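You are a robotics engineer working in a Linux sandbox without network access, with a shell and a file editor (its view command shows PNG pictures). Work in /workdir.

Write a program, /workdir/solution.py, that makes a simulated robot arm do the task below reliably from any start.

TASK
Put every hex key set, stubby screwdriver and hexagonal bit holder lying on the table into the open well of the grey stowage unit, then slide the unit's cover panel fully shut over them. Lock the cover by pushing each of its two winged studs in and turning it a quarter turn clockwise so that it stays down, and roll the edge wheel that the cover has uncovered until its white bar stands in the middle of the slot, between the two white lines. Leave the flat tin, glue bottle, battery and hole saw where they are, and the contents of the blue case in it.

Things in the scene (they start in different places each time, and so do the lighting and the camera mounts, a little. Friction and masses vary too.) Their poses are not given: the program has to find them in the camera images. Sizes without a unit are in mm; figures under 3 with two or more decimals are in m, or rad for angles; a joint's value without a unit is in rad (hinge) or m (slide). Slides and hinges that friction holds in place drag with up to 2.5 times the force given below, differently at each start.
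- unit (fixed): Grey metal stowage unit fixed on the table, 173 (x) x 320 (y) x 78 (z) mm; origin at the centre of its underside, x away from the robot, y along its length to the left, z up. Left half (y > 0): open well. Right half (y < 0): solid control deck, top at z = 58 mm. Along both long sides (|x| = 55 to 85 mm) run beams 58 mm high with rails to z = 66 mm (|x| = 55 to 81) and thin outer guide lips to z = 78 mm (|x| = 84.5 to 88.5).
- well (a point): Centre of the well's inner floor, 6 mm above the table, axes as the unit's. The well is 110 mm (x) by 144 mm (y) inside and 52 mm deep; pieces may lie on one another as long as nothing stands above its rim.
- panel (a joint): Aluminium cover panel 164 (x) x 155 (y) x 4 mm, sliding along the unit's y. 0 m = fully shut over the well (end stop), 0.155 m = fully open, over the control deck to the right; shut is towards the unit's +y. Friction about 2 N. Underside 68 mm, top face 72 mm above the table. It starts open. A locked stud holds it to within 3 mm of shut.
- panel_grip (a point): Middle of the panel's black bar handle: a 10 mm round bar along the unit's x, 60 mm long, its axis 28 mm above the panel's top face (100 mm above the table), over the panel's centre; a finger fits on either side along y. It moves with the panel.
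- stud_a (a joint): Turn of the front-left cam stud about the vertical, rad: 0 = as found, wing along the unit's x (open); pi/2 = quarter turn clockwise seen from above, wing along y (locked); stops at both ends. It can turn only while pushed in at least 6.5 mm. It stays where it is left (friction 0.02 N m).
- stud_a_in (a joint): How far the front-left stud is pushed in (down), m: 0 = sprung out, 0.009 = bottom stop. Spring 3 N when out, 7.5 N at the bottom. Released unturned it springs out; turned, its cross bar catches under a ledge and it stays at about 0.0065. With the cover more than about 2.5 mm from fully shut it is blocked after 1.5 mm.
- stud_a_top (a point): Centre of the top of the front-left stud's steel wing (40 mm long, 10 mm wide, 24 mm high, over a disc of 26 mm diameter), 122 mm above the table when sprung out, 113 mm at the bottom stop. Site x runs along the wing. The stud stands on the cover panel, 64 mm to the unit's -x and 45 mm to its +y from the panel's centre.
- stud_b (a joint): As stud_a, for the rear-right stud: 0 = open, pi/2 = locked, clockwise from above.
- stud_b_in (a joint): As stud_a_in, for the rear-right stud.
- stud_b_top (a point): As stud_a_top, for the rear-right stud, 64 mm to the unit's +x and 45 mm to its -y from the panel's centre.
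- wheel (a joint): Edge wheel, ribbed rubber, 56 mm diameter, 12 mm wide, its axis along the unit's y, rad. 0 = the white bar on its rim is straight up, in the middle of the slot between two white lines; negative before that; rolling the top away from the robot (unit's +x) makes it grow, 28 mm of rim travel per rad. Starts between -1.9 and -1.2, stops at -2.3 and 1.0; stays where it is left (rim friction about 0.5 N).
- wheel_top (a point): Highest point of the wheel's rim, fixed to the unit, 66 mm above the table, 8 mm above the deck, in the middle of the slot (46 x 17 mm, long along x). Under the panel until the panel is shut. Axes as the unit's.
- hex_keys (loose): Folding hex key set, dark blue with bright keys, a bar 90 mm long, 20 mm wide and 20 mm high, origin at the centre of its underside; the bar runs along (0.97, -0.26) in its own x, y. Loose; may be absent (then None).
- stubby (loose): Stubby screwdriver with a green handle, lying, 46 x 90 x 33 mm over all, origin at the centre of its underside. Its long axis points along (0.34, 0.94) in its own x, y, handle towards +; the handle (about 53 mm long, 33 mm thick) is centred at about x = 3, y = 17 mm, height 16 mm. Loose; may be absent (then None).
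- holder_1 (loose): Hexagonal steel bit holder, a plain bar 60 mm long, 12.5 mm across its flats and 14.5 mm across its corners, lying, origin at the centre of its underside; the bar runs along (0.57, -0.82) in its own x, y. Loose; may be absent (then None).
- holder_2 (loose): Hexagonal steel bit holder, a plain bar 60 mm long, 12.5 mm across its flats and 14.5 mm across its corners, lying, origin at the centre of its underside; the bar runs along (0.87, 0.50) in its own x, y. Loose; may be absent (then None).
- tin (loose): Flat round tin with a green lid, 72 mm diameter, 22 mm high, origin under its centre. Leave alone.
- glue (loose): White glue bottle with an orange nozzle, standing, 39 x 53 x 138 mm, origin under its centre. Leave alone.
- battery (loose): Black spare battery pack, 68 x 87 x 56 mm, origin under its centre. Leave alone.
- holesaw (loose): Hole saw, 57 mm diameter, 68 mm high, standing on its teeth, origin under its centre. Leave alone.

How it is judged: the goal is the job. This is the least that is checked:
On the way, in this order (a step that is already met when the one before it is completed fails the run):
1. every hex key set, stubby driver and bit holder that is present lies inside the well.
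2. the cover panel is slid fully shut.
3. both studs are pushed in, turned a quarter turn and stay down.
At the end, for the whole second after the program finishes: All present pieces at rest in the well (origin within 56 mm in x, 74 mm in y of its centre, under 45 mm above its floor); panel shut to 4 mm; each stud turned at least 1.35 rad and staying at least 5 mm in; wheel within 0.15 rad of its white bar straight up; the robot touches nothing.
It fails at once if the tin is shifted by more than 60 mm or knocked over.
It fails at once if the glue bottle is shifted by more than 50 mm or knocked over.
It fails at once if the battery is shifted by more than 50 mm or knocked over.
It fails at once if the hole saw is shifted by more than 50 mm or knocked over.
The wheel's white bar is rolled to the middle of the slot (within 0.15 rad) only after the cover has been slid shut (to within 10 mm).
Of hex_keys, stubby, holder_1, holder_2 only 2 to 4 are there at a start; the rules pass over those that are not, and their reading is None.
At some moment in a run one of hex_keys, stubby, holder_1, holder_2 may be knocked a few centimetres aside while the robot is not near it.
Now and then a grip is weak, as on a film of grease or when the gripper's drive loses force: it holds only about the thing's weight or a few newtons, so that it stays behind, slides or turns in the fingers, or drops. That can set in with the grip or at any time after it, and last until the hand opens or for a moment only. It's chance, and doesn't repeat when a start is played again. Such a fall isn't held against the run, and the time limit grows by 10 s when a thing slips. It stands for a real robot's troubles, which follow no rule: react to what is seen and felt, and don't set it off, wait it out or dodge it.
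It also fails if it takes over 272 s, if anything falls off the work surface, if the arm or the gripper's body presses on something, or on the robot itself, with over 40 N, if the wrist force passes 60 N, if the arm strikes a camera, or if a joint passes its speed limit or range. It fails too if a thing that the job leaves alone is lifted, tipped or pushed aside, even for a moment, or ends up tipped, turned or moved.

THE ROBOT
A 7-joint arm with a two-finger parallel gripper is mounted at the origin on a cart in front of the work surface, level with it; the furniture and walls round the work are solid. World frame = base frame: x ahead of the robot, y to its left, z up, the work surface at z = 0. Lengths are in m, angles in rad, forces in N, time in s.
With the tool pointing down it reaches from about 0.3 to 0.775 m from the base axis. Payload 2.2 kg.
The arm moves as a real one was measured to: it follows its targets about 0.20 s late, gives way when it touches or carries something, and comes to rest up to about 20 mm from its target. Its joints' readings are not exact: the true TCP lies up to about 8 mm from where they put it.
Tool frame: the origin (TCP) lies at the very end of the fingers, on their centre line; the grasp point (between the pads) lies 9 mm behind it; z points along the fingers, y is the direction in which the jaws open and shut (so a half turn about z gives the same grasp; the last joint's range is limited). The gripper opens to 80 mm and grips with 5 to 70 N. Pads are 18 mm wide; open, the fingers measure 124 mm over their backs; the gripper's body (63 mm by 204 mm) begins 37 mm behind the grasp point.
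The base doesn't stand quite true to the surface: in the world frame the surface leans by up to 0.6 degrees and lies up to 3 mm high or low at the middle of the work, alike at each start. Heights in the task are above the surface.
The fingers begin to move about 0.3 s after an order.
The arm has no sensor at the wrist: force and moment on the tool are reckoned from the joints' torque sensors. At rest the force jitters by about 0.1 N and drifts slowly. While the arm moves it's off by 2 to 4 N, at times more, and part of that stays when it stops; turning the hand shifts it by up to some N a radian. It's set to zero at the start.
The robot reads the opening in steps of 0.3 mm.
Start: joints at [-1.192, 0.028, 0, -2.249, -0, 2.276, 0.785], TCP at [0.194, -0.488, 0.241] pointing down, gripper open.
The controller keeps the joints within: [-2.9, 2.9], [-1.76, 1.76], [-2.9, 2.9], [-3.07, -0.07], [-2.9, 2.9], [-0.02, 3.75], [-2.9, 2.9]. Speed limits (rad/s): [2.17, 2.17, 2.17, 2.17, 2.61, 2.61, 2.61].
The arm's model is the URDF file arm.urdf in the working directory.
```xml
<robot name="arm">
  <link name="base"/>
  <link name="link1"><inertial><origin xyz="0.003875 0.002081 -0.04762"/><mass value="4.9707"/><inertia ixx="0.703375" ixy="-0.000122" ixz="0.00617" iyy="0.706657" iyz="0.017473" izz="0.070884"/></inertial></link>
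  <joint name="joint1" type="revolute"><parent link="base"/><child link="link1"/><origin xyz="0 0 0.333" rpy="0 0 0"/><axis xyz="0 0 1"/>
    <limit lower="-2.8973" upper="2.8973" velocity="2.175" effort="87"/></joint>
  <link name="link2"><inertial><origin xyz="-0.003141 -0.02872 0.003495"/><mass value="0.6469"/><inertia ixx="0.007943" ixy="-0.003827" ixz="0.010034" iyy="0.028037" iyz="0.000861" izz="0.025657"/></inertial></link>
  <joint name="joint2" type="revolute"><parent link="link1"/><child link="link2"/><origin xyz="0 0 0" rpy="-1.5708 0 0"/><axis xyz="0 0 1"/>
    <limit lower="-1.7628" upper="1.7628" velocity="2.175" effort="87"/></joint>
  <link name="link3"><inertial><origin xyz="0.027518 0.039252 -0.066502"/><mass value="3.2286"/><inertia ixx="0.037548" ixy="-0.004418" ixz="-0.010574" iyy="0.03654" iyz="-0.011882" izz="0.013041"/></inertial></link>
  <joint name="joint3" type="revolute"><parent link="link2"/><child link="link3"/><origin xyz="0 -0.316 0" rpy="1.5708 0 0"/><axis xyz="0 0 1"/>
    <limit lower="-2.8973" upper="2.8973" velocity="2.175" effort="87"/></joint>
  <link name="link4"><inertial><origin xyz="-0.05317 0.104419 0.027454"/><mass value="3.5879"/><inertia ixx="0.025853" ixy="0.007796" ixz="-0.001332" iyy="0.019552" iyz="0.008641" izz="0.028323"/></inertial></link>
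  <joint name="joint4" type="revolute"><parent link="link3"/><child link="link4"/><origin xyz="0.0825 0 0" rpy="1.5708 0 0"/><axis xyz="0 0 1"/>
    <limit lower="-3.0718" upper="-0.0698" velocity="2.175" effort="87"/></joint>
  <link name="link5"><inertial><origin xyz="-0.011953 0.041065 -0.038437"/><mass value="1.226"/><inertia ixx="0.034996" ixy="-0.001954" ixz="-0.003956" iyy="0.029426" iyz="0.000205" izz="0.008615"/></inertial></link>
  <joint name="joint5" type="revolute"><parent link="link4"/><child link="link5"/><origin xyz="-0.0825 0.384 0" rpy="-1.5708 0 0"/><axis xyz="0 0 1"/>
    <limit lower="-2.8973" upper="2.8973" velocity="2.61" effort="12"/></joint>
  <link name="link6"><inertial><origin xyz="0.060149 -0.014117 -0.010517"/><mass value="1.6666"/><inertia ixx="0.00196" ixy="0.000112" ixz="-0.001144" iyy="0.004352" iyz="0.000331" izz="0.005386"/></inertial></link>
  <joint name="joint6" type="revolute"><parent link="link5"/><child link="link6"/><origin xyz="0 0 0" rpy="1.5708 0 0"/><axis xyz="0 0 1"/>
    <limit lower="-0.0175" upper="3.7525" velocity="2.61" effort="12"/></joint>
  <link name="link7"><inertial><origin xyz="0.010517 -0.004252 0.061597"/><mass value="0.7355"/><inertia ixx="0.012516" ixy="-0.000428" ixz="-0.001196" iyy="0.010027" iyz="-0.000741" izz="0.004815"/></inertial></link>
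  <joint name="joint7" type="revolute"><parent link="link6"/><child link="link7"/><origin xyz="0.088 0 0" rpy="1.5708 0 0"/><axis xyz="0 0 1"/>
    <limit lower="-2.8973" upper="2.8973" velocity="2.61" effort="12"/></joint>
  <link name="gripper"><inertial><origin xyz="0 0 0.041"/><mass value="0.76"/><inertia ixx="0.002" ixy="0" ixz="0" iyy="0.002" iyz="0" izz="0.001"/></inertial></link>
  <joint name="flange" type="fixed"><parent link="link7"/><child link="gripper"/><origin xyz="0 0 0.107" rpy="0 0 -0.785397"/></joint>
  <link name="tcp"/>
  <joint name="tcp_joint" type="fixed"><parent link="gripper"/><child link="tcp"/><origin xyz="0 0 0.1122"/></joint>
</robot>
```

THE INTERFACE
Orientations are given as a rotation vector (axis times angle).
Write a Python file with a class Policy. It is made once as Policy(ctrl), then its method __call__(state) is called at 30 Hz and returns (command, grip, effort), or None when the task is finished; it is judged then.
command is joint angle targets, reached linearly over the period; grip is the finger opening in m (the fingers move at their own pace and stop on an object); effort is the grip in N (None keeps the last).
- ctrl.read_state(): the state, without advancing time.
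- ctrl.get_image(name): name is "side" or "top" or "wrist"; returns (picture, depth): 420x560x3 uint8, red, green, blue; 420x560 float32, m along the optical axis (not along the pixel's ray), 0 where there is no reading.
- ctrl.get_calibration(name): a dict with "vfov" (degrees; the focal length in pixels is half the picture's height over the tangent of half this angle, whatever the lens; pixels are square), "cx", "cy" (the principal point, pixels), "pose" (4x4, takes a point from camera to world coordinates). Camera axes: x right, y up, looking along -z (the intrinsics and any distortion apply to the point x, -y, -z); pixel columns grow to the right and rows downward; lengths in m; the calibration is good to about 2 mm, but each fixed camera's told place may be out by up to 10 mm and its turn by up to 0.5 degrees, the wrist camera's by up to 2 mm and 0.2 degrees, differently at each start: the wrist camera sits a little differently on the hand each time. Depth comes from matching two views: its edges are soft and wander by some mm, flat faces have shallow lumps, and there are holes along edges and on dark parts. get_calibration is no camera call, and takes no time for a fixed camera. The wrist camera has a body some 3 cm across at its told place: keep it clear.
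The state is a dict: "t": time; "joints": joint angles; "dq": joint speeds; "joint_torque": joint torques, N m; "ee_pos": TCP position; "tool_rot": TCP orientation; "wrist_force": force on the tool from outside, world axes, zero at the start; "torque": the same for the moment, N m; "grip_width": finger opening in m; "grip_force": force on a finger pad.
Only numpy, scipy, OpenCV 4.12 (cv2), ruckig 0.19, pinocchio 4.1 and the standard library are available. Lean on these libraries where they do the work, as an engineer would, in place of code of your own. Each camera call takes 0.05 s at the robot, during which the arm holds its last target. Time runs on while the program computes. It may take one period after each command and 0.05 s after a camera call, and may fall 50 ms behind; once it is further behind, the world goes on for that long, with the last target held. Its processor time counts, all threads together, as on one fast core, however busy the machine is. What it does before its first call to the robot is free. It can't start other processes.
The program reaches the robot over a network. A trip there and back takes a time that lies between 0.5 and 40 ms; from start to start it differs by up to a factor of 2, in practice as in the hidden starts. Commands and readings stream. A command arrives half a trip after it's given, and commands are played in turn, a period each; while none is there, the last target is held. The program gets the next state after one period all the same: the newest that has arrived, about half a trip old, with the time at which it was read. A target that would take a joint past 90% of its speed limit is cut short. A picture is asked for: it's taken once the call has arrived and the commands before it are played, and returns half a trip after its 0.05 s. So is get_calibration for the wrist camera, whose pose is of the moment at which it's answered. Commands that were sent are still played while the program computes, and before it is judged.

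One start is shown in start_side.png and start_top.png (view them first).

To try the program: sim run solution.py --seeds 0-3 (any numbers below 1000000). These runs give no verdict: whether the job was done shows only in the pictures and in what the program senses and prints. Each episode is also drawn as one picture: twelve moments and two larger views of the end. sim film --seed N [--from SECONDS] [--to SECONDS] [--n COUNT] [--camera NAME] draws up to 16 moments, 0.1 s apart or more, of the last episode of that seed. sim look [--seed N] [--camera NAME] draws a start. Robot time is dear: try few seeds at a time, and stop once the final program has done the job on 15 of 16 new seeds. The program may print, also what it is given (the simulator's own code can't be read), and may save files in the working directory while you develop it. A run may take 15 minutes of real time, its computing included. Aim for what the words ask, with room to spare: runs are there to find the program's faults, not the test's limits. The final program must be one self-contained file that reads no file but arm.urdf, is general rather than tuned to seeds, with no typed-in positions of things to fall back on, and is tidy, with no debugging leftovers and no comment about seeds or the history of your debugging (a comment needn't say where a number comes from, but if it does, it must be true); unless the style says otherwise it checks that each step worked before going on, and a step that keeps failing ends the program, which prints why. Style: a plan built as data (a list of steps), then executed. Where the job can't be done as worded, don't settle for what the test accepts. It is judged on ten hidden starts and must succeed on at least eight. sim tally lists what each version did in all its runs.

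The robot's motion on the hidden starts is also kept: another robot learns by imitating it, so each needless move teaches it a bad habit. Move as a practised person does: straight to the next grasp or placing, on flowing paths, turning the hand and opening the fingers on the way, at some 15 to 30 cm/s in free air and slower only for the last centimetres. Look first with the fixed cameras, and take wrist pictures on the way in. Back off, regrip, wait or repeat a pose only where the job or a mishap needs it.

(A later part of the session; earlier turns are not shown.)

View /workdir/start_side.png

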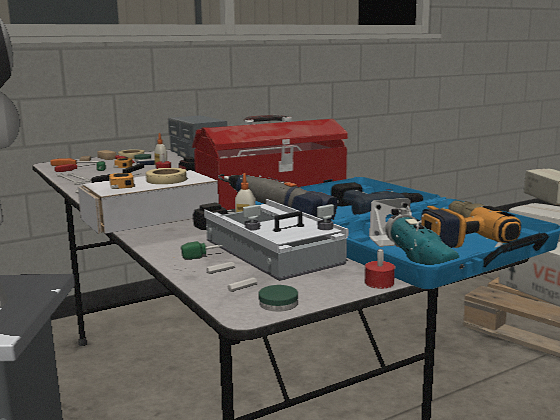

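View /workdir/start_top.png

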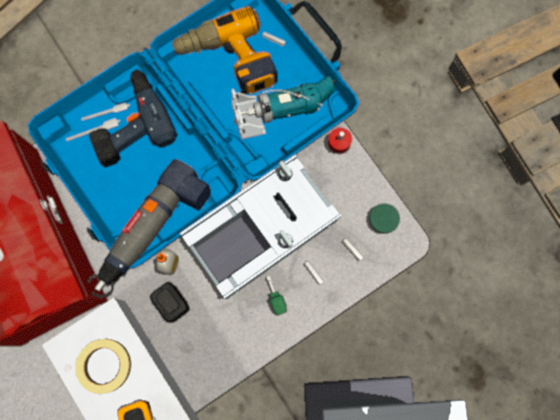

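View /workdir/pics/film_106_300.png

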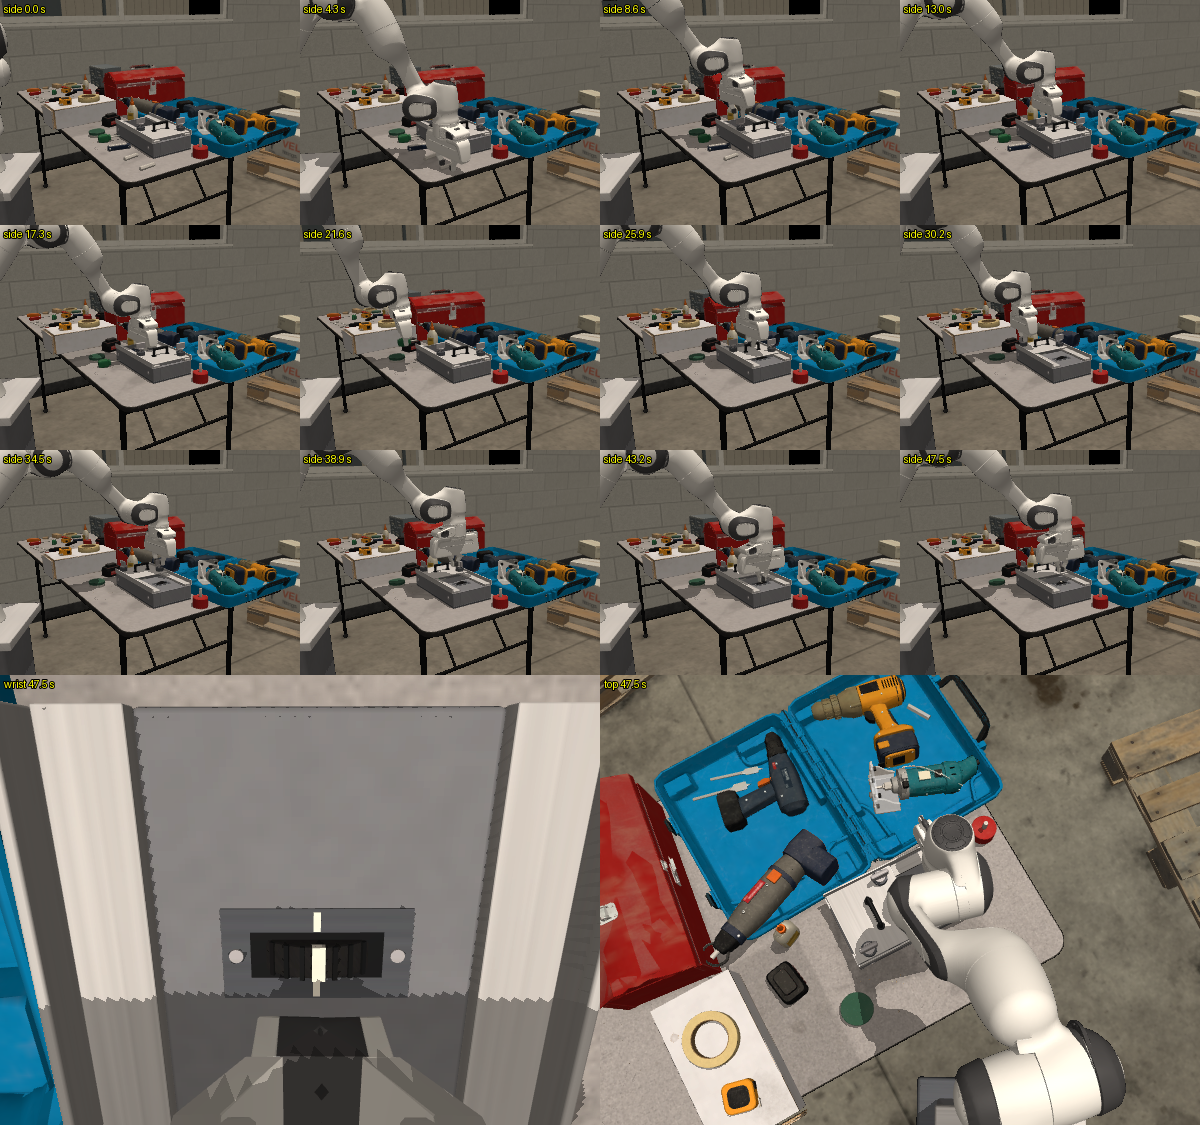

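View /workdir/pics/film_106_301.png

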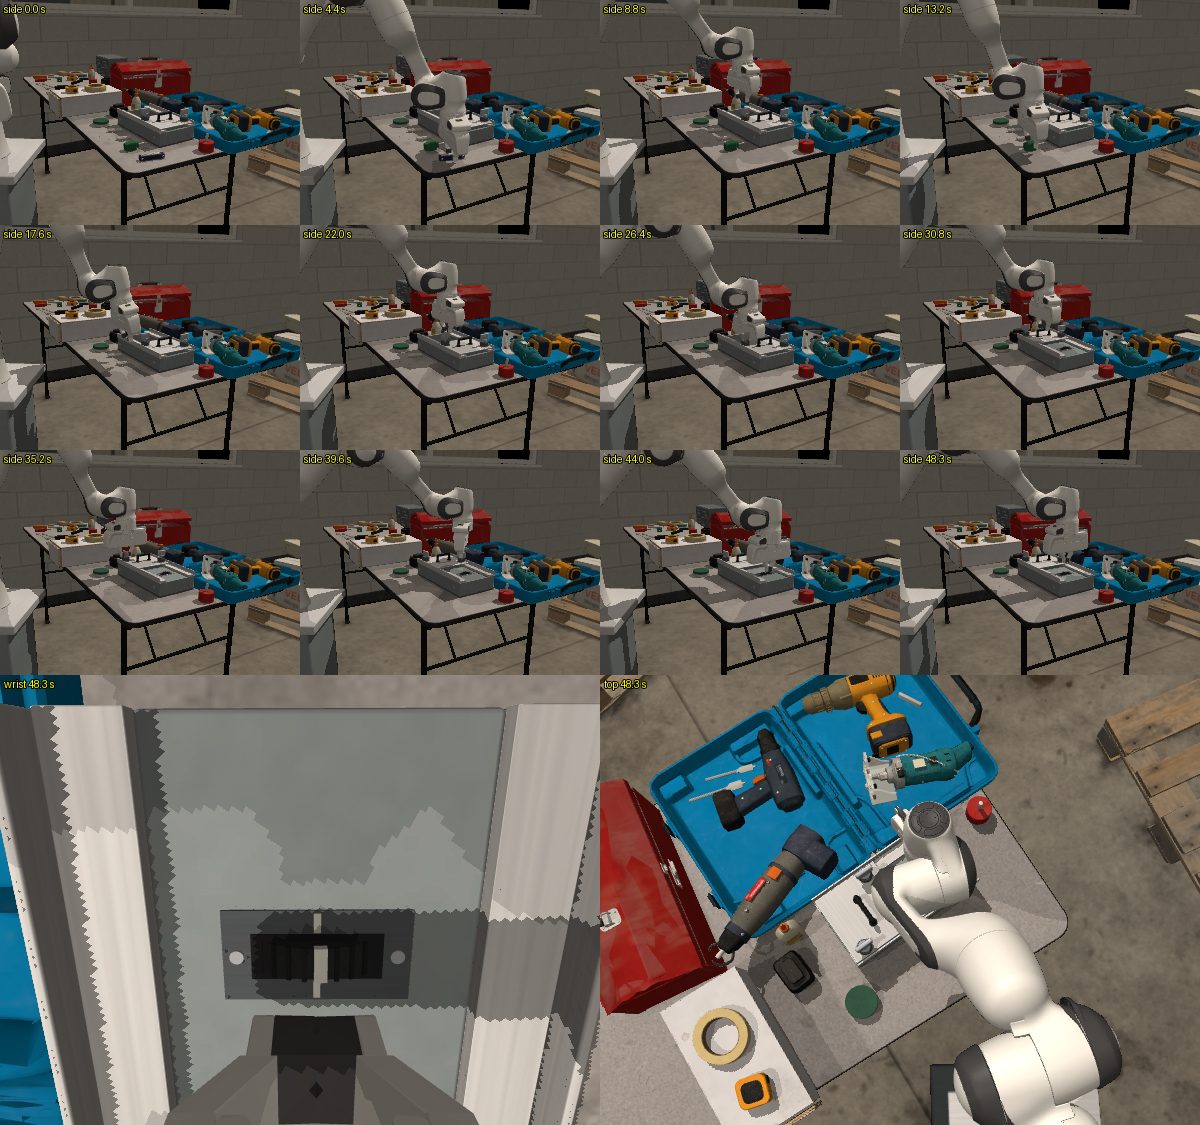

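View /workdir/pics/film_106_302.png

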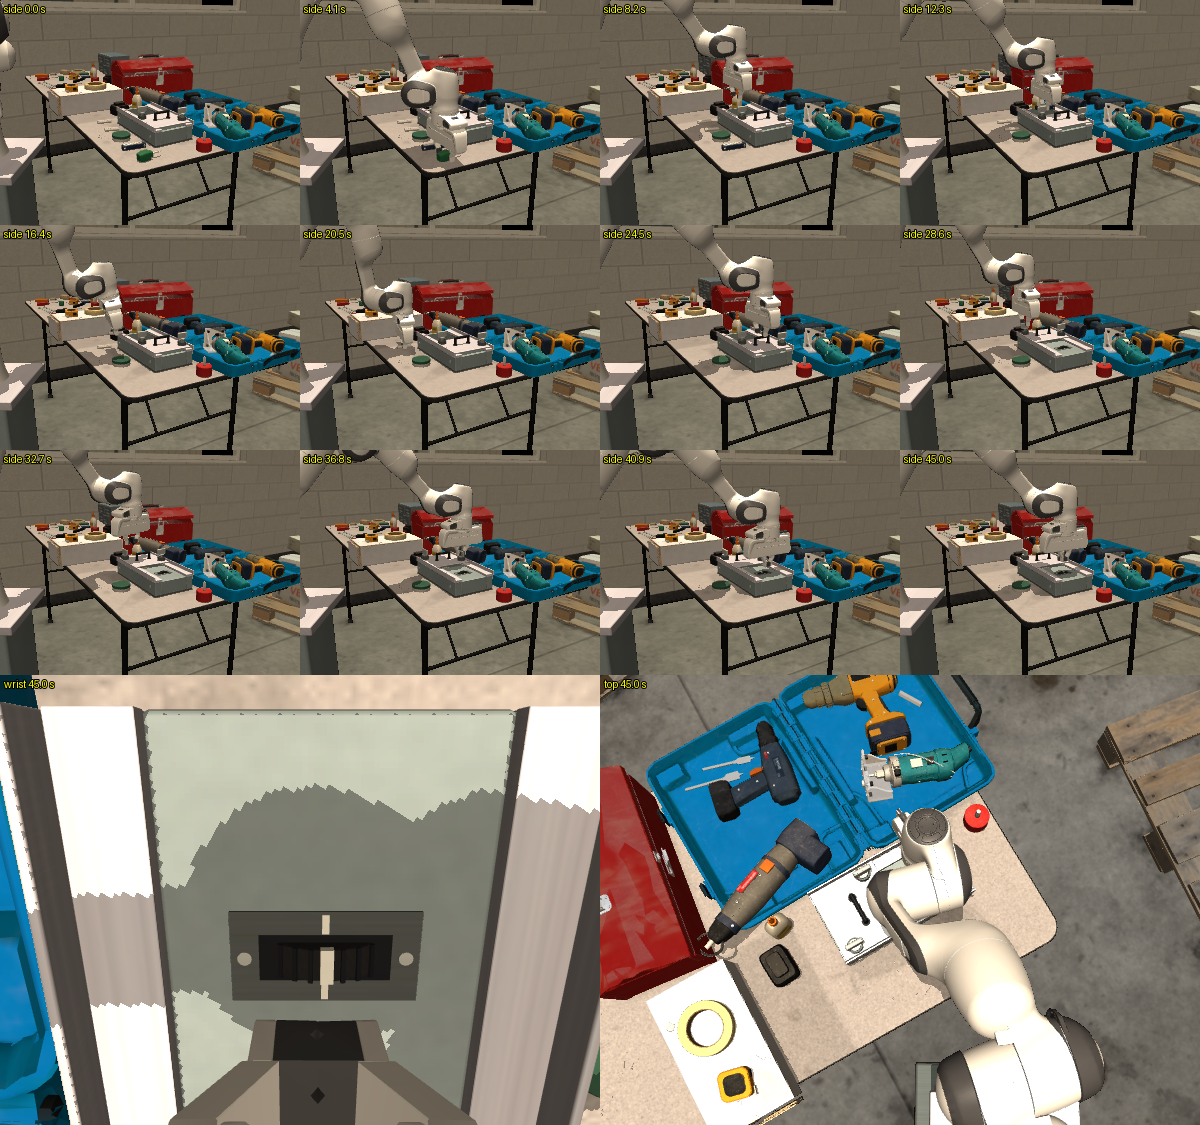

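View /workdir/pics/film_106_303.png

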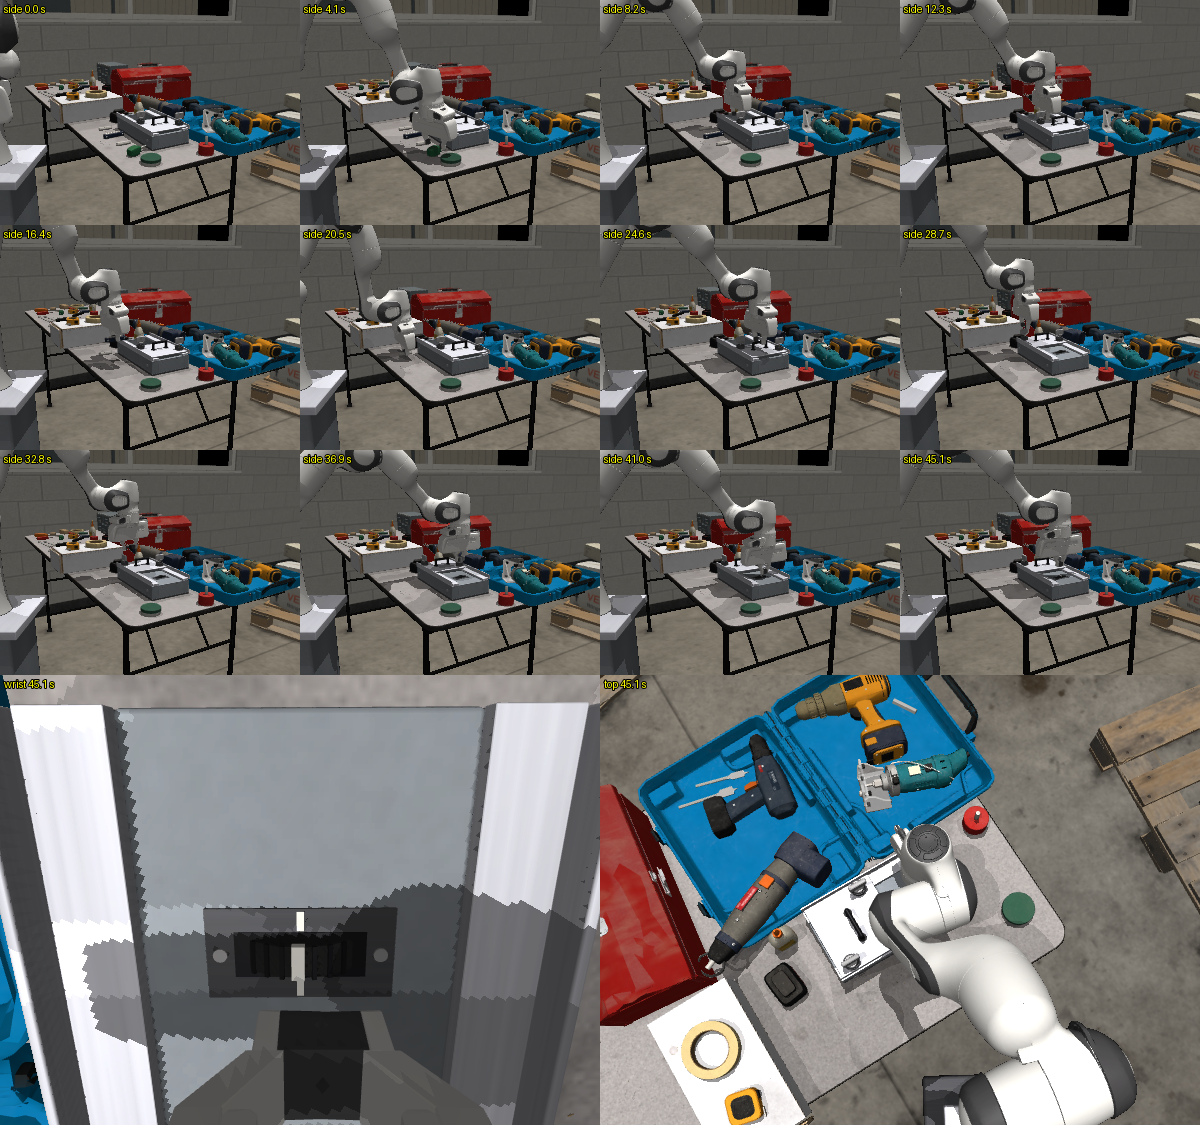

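```bash
cd /workdir && sim run solution.py --seeds 304-309
```

```text
seed 304: ran (35.03 s, 0.41 s of it while the program computed)
  peaks (forces smoothed over 0.04 s; joint_speed as a share of its limit): {'wrist_N': 22.03, 'joint_speed': 0.6}
  printed:
    Done.
seed 305: ran (45.38 s, 0.38 s of it while the program computed)
  peaks (forces smoothed over 0.04 s; joint_speed as a share of its limit): {'wrist_N': 19.51, 'joint_speed': 0.59}
  printed:
    Done.
seed 306: ran (34.64 s, 0.44 s of it while the program computed)
  peaks (forces smoothed over 0.04 s; joint_speed as a share of its limit): {'wrist_N': 18.1, 'joint_speed': 0.59}
  printed:
    Done.
seed 307: ran (35.14 s, 0.34 s of it while the program computed)
  peaks (forces smoothed over 0.04 s; joint_speed as a share of its limit): {'wrist_N': 20.79, 'joint_speed': 0.6}
  printed:
    Done.
seed 308: ran (39.57 s, 0.22 s of it while the program computed)
  peaks (forces smoothed over 0.04 s; joint_speed as a share of its limit): {'wrist_N': 21.66, 'joint_speed': 0.63}
  printed:
    Done.
seed 309: ran (32.74 s, 0.53 s of it while the program computed)
  peaks (forces smoothed over 0.04 s; joint_speed as a share of its limit): {'wrist_N': 21.06, 'joint_speed': 0.6}
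  printed:
    Done.
seed 304 drawn, picture: /workdir/pics/film_112_304.png
seed 305 drawn, picture: /workdir/pics/film_112_305.png
seed 306 drawn, picture: /workdir/pics/film_112_306.png
seed 307 drawn, picture: /workdir/pics/film_112_307.png
seed 308 drawn, picture: /workdir/pics/film_112_308.png
seed 309 drawn, picture: /workdir/pics/film_112_309.png
6 run
```

```bash
cd /workdir && cat > sheet.py <<'E'
import cv2,numpy as np,sys,glob
rows=[]
for s in sys.argv[2:]:
    im=cv2.imread(sorted(glob.glob(f'pics/film_*_{s}.png'))[-1])
    z=lambda x,y:cv2.resize(im[y+85:y+195,x+70:x+240],(556,360),interpolation=cv2.INTER_CUBIC)
    r=np.hstack([z(0,0),z(900,450),im[765:1125,700:1100],im[765:1125,190:460]]).copy();cv2.putText(r,s,(5,25),0,.9,(0,255,255),2);rows.append(r)
cv2.imwrite(sys.argv[1],np.vstack(rows))
E
python3 sheet.py m.png 304 305 306; python3 sheet.py m2.png 307 308 309
```

View /workdir/m.png

View /workdir/m2.png

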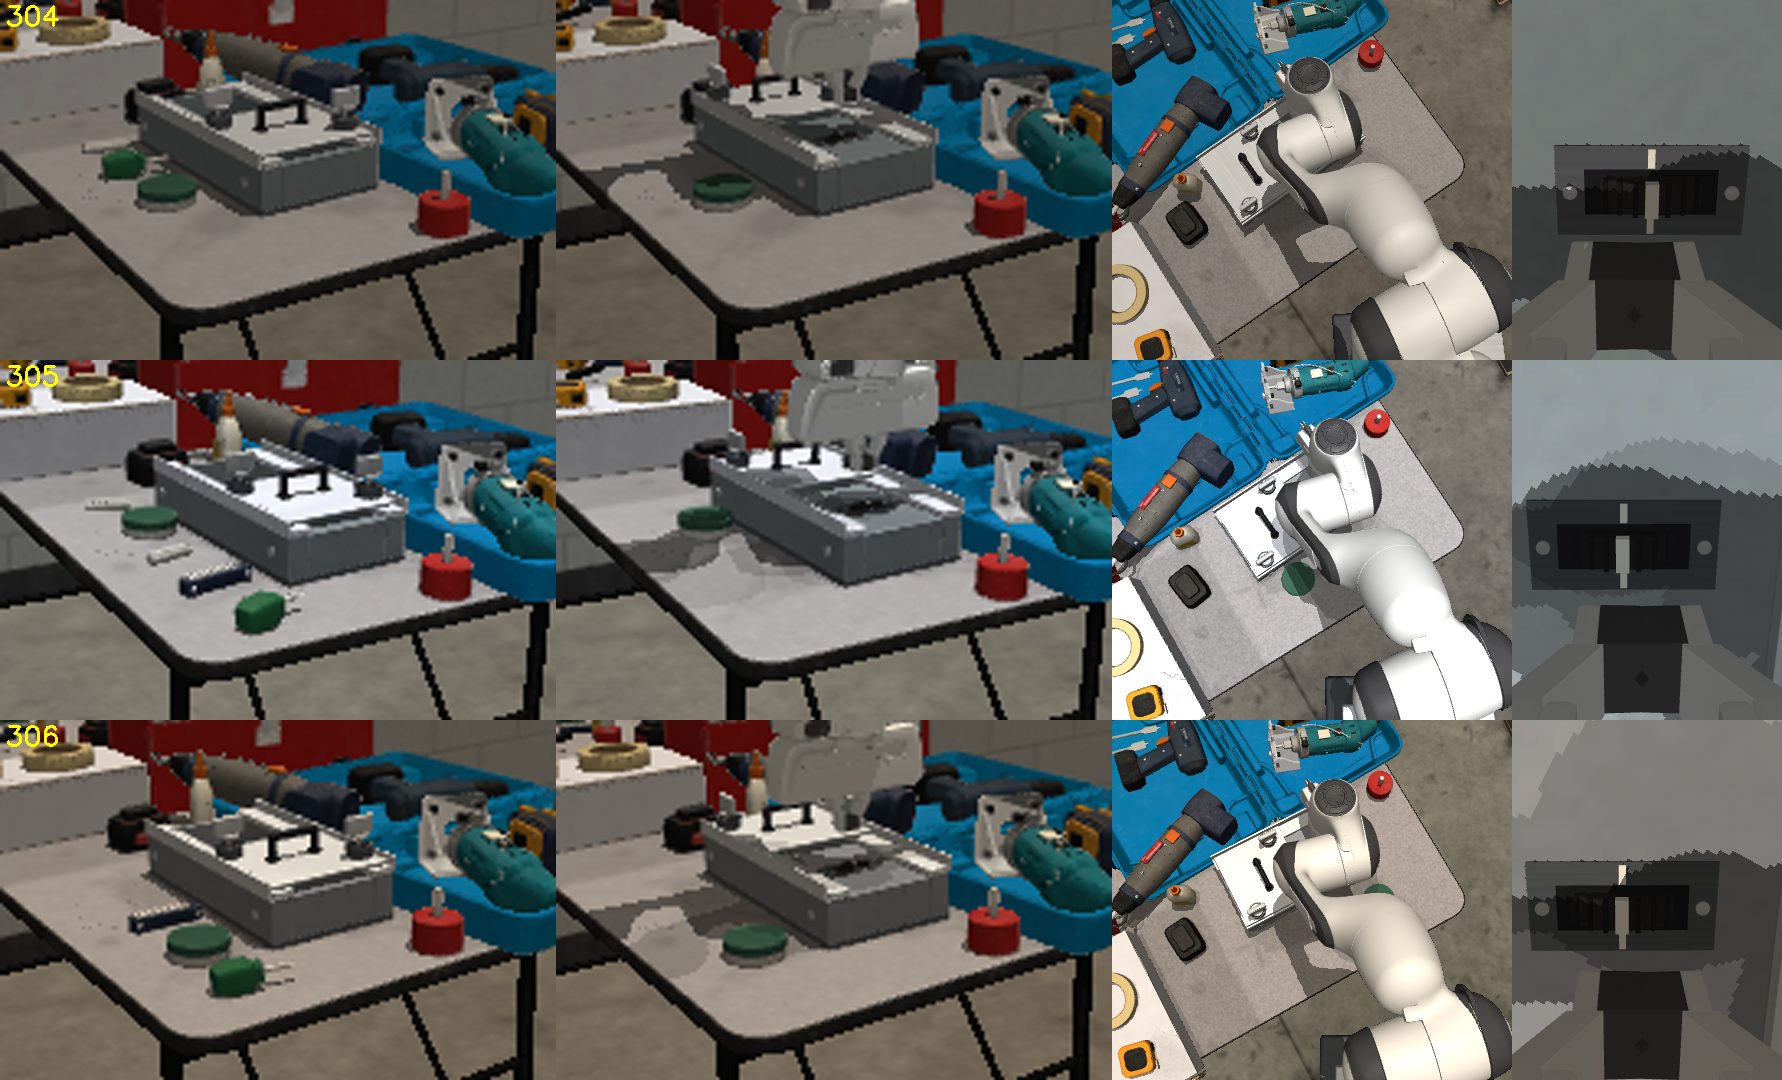

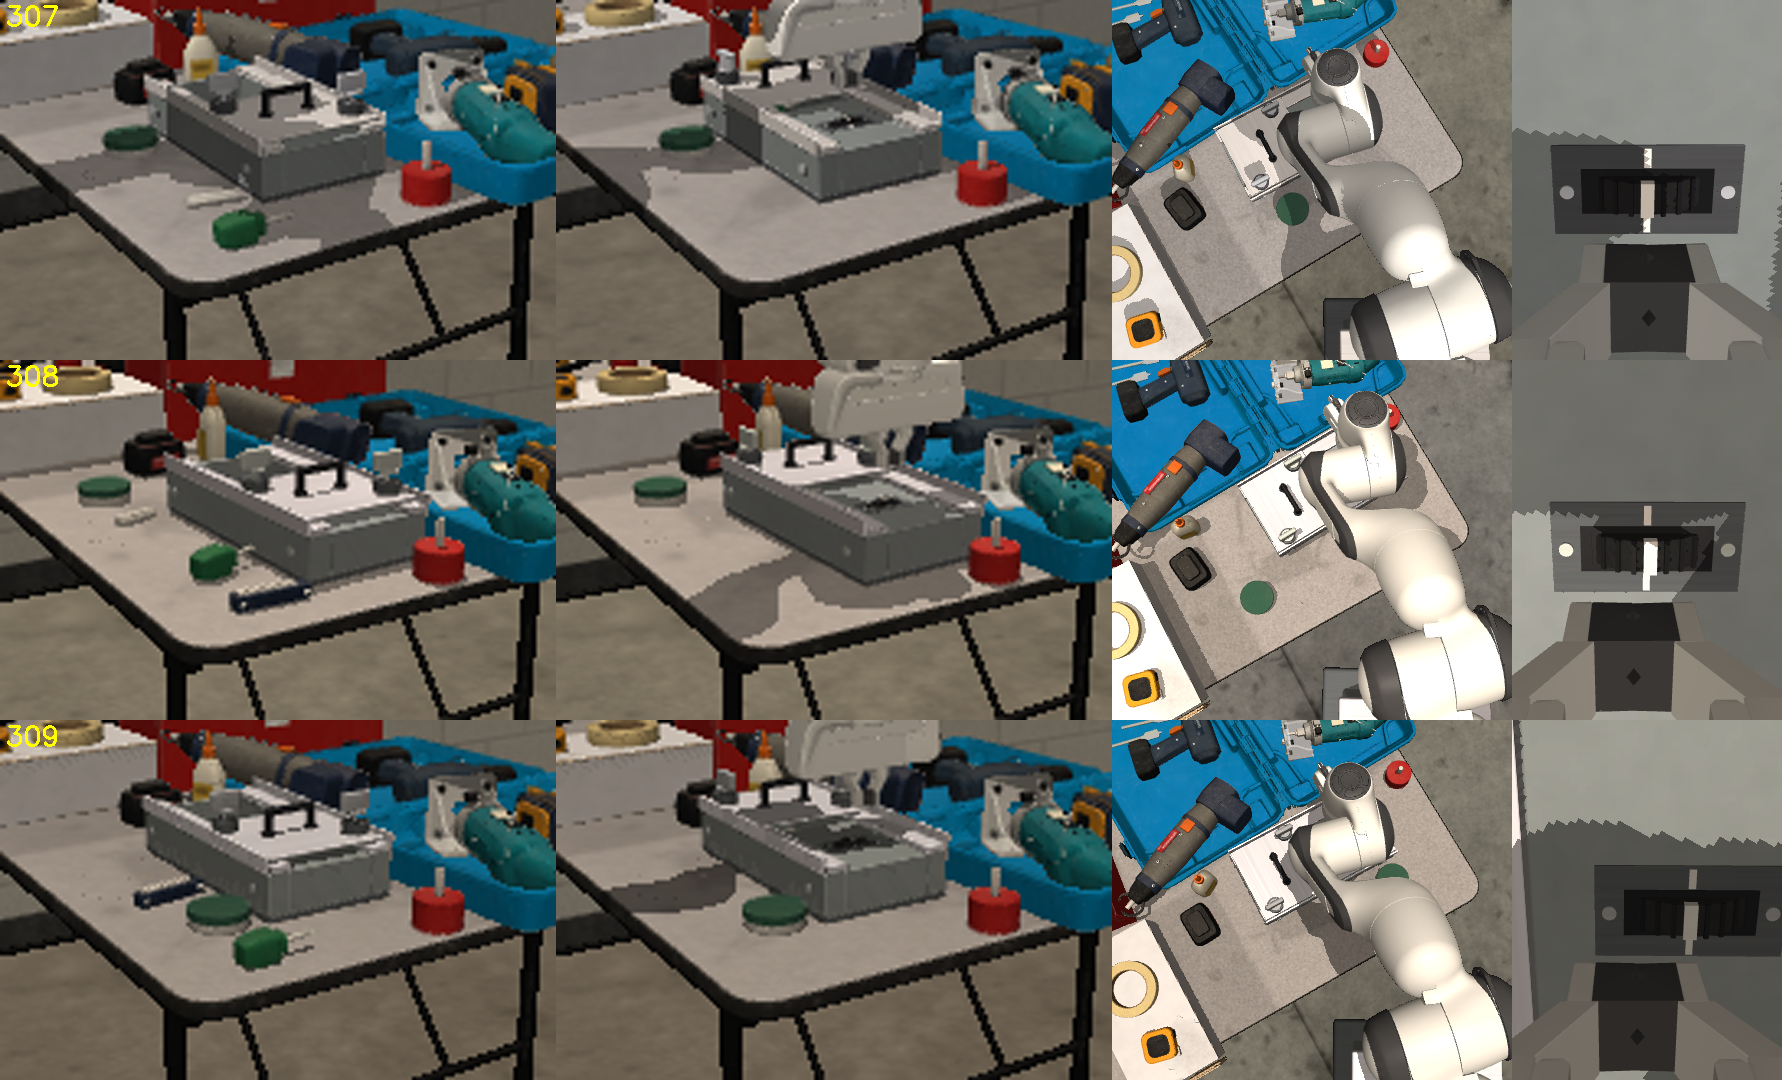

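```bash
cd /workdir && sim run solution.py --seeds 310-315; python3 sheet.py m.png 310 311 312; python3 sheet.py m2.png 313 314 315
```

View /workdir/m.png

View /workdir/m2.png

```text
seed 310: ran (45.84 s, 0.73 s of it while the program computed)
  peaks (forces smoothed over 0.04 s; joint_speed as a share of its limit): {'wrist_N': 22.52, 'joint_speed': 0.6}
  printed:
    Done.
seed 311: ran (35.08 s, 0.38 s of it while the program computed)
  peaks (forces smoothed over 0.04 s; joint_speed as a share of its limit): {'wrist_N': 19.67, 'joint_speed': 0.59}
  printed:
    Done.
seed 312: ran (44.79 s, 0.25 s of it while the program computed)
  peaks (forces smoothed over 0.04 s; joint_speed as a share of its limit): {'wrist_N': 19.25, 'joint_speed': 0.64}
  printed:
    Done.
seed 313: ran (35.37 s, 0.28 s of it while the program computed)
  peaks (forces smoothed over 0.04 s; joint_speed as a share of its limit): {'wrist_N': 21.66, 'joint_speed': 0.59}
  printed:
    Done.
seed 314: ran (34.95 s, 0.17 s of it while the program computed)
  peaks (forces smoothed over 0.04 s; joint_speed as a share of its limit): {'wrist_N': 21.34, 'joint_speed': 0.59}
  printed:
    Done.
seed 315: ran (35.35 s, 0.47 s of it while the program computed)
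  peaks (forces smoothed over 0.04 s; joint_speed as a share of its limit): {'wrist_N': 19.14, 'joint_speed': 0.59}
  printed:
    Done.
seed 310 drawn, picture: /workdir/pics/film_118_310.png
seed 311 drawn, picture: /workdir/pics/film_118_311.png
seed 312 drawn, picture: /workdir/pics/film_118_312.png
seed 313 drawn, picture: /workdir/pics/film_118_313.png
seed 314 drawn, picture: /workdir/pics/film_118_314.png
seed 315 drawn, picture: /workdir/pics/film_118_315.png
6 run
```

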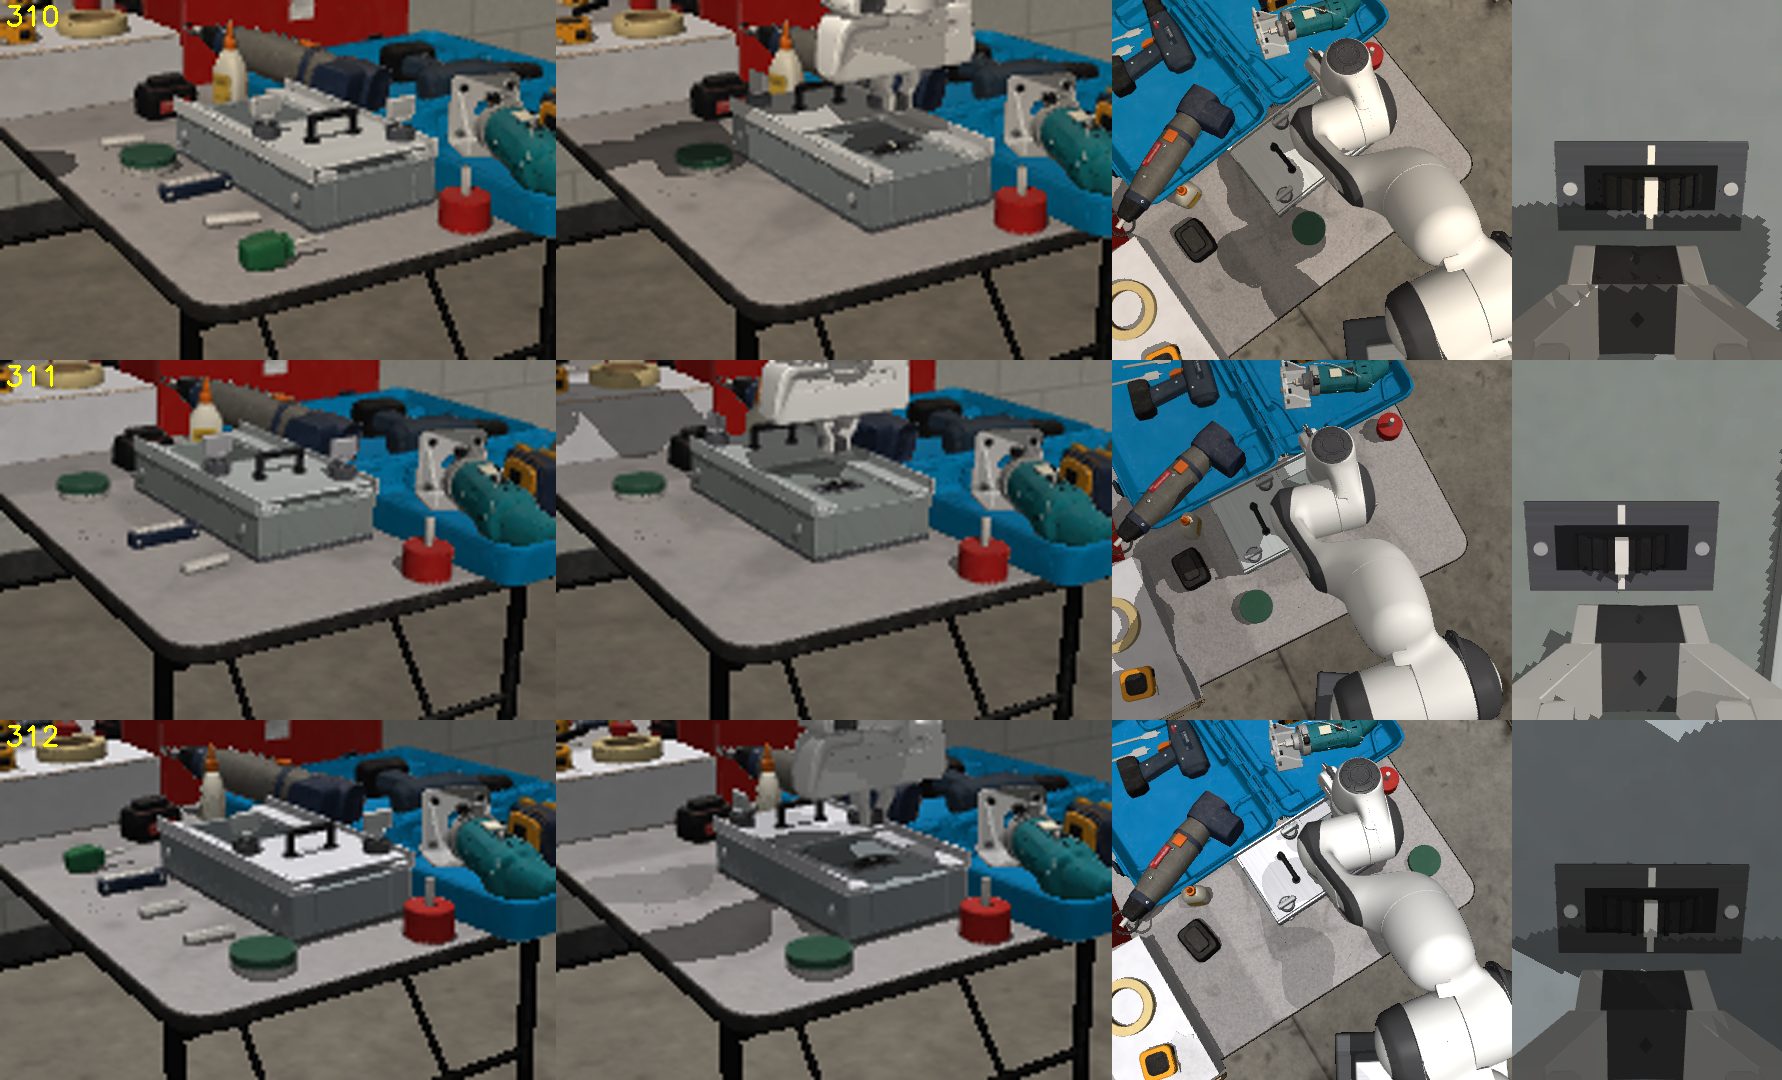

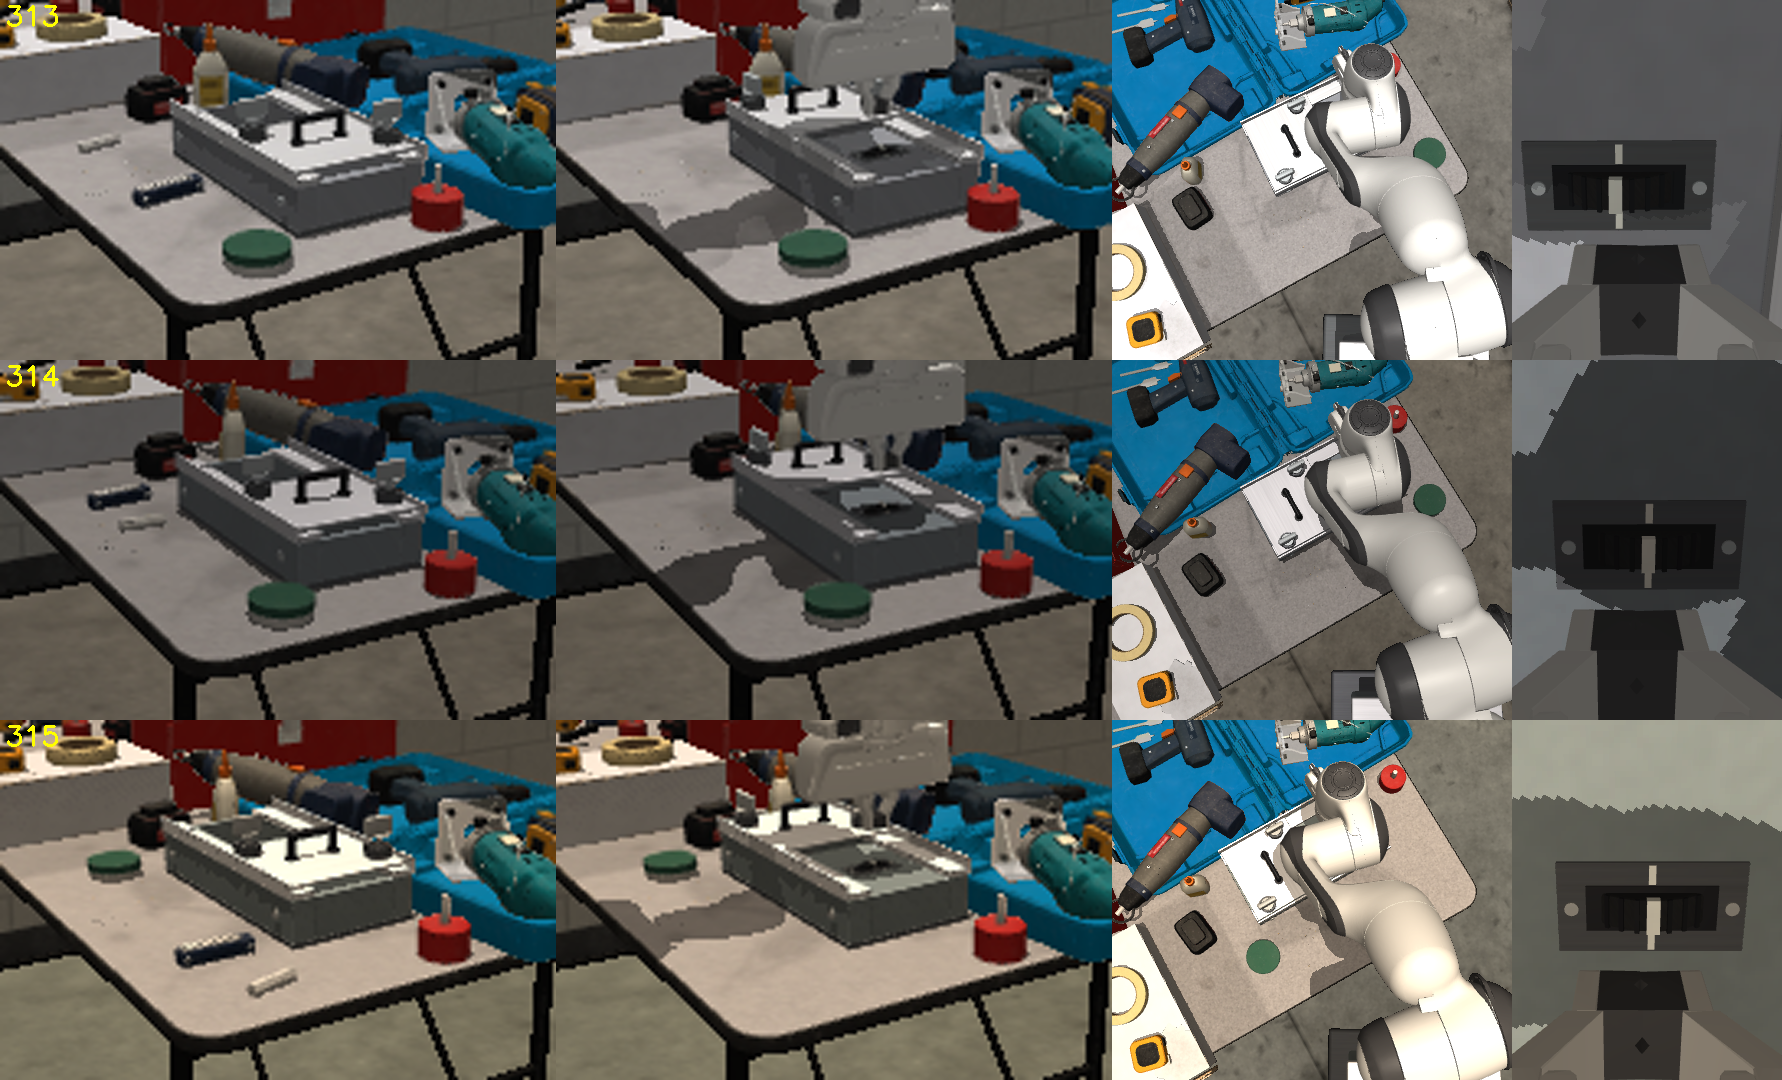

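```bash
cd /workdir && md5sum solution.py; sim tally | cut -c1-220 | tail -45; grep -n "open(\|print(" solution.py
```

```text
a35e9f9b336de8af0f6cd437bba21a1d  solution.py
versions 1-8: 32 runs
version 9, grab.py: 40 runs, on seeds 101-140; peak wrist force 0 N, highest fall 0 mm, largest shift of a thing to be left alone 0 mm
version 10, dev.py: 4 runs, on seeds 30-33; peak wrist force 22 N, highest fall 68 mm, largest shift of a thing to be left alone 0 mm
version 11, dev.py: 8 runs, on seeds 40-47; peak wrist force 22 N, highest fall 19 mm, largest shift of a thing to be left alone 0 mm
version 12, dev.py: 3 runs, on seeds 8-9,12; peak wrist force 19 N, highest fall 20 mm, largest shift of a thing to be left alone 0 mm
version 13, dev.py: 3 runs, on seeds 2,12-13; peak wrist force 20 N, highest fall 13 mm, largest shift of a thing to be left alone 0 mm
version 14, dev.py: 4 runs, on seeds 30,32-34; peak wrist force 20 N, highest fall 96 mm, largest shift of a thing to be left alone 0 mm
version 15, solution.py: 4 runs, on seeds 200-203; peak wrist force 19 N, highest fall 12 mm, largest shift of a thing to be left alone 0 mm
version 16, dev.py: 1 runs, on seeds 33; peak wrist force 22 N, highest fall 65 mm, largest shift of a thing to be left alone 16 mm
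version 17, dev.py: 1 runs, on seeds 33; peak wrist force 22 N, highest fall 48 mm, largest shift of a thing to be left alone 35 mm
version 18, dev.py: 1 runs, on seeds 33; peak wrist force 3 N, highest fall 32 mm, largest shift of a thing to be left alone 18 mm
version 19, dev.py: 1 runs, on seeds 33; peak wrist force 22 N, highest fall 45 mm, largest shift of a thing to be left alone 0 mm
version 20, solution.py as it stands: 16 runs, on seeds 300-315; peak wrist force 22 N, highest fall 16 mm, largest shift of a thing to be left alone 0 mm
365:    def footprint(self, margin=0.0):
547:        filling = self.filling * ~without.footprint(0.006) if without else self.filling
552:                heights = np.maximum(heights, piece.footprint() * np.float32(piece.base + piece.shape.height))
602:            twice = any(piece.footprint(0.008 if old.whole else 0.02)[cells(old.place)] for piece in fresh)
619:        relief[piece.footprint(0.003) | grow(patch, 0.004)] = 0
853:            print("Stopped:", reason)
883:                print("Done.")
893:                print(f"Try {attempt} to {step.name}: {reason}")
1103:            print(f"The {piece.kind} is hemmed in, so the others go first.")
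1111:            print(f"The {piece.kind}: {reason}")
1141:        print(f"No {piece.kind} lies where one seemed to be, nor near there.")
1153:        self.scene.filling[piece.footprint(0.006)] = 0
1194:        print(f"The {piece.kind} was let go over the well and is not outside it, so the others hide it.")
```

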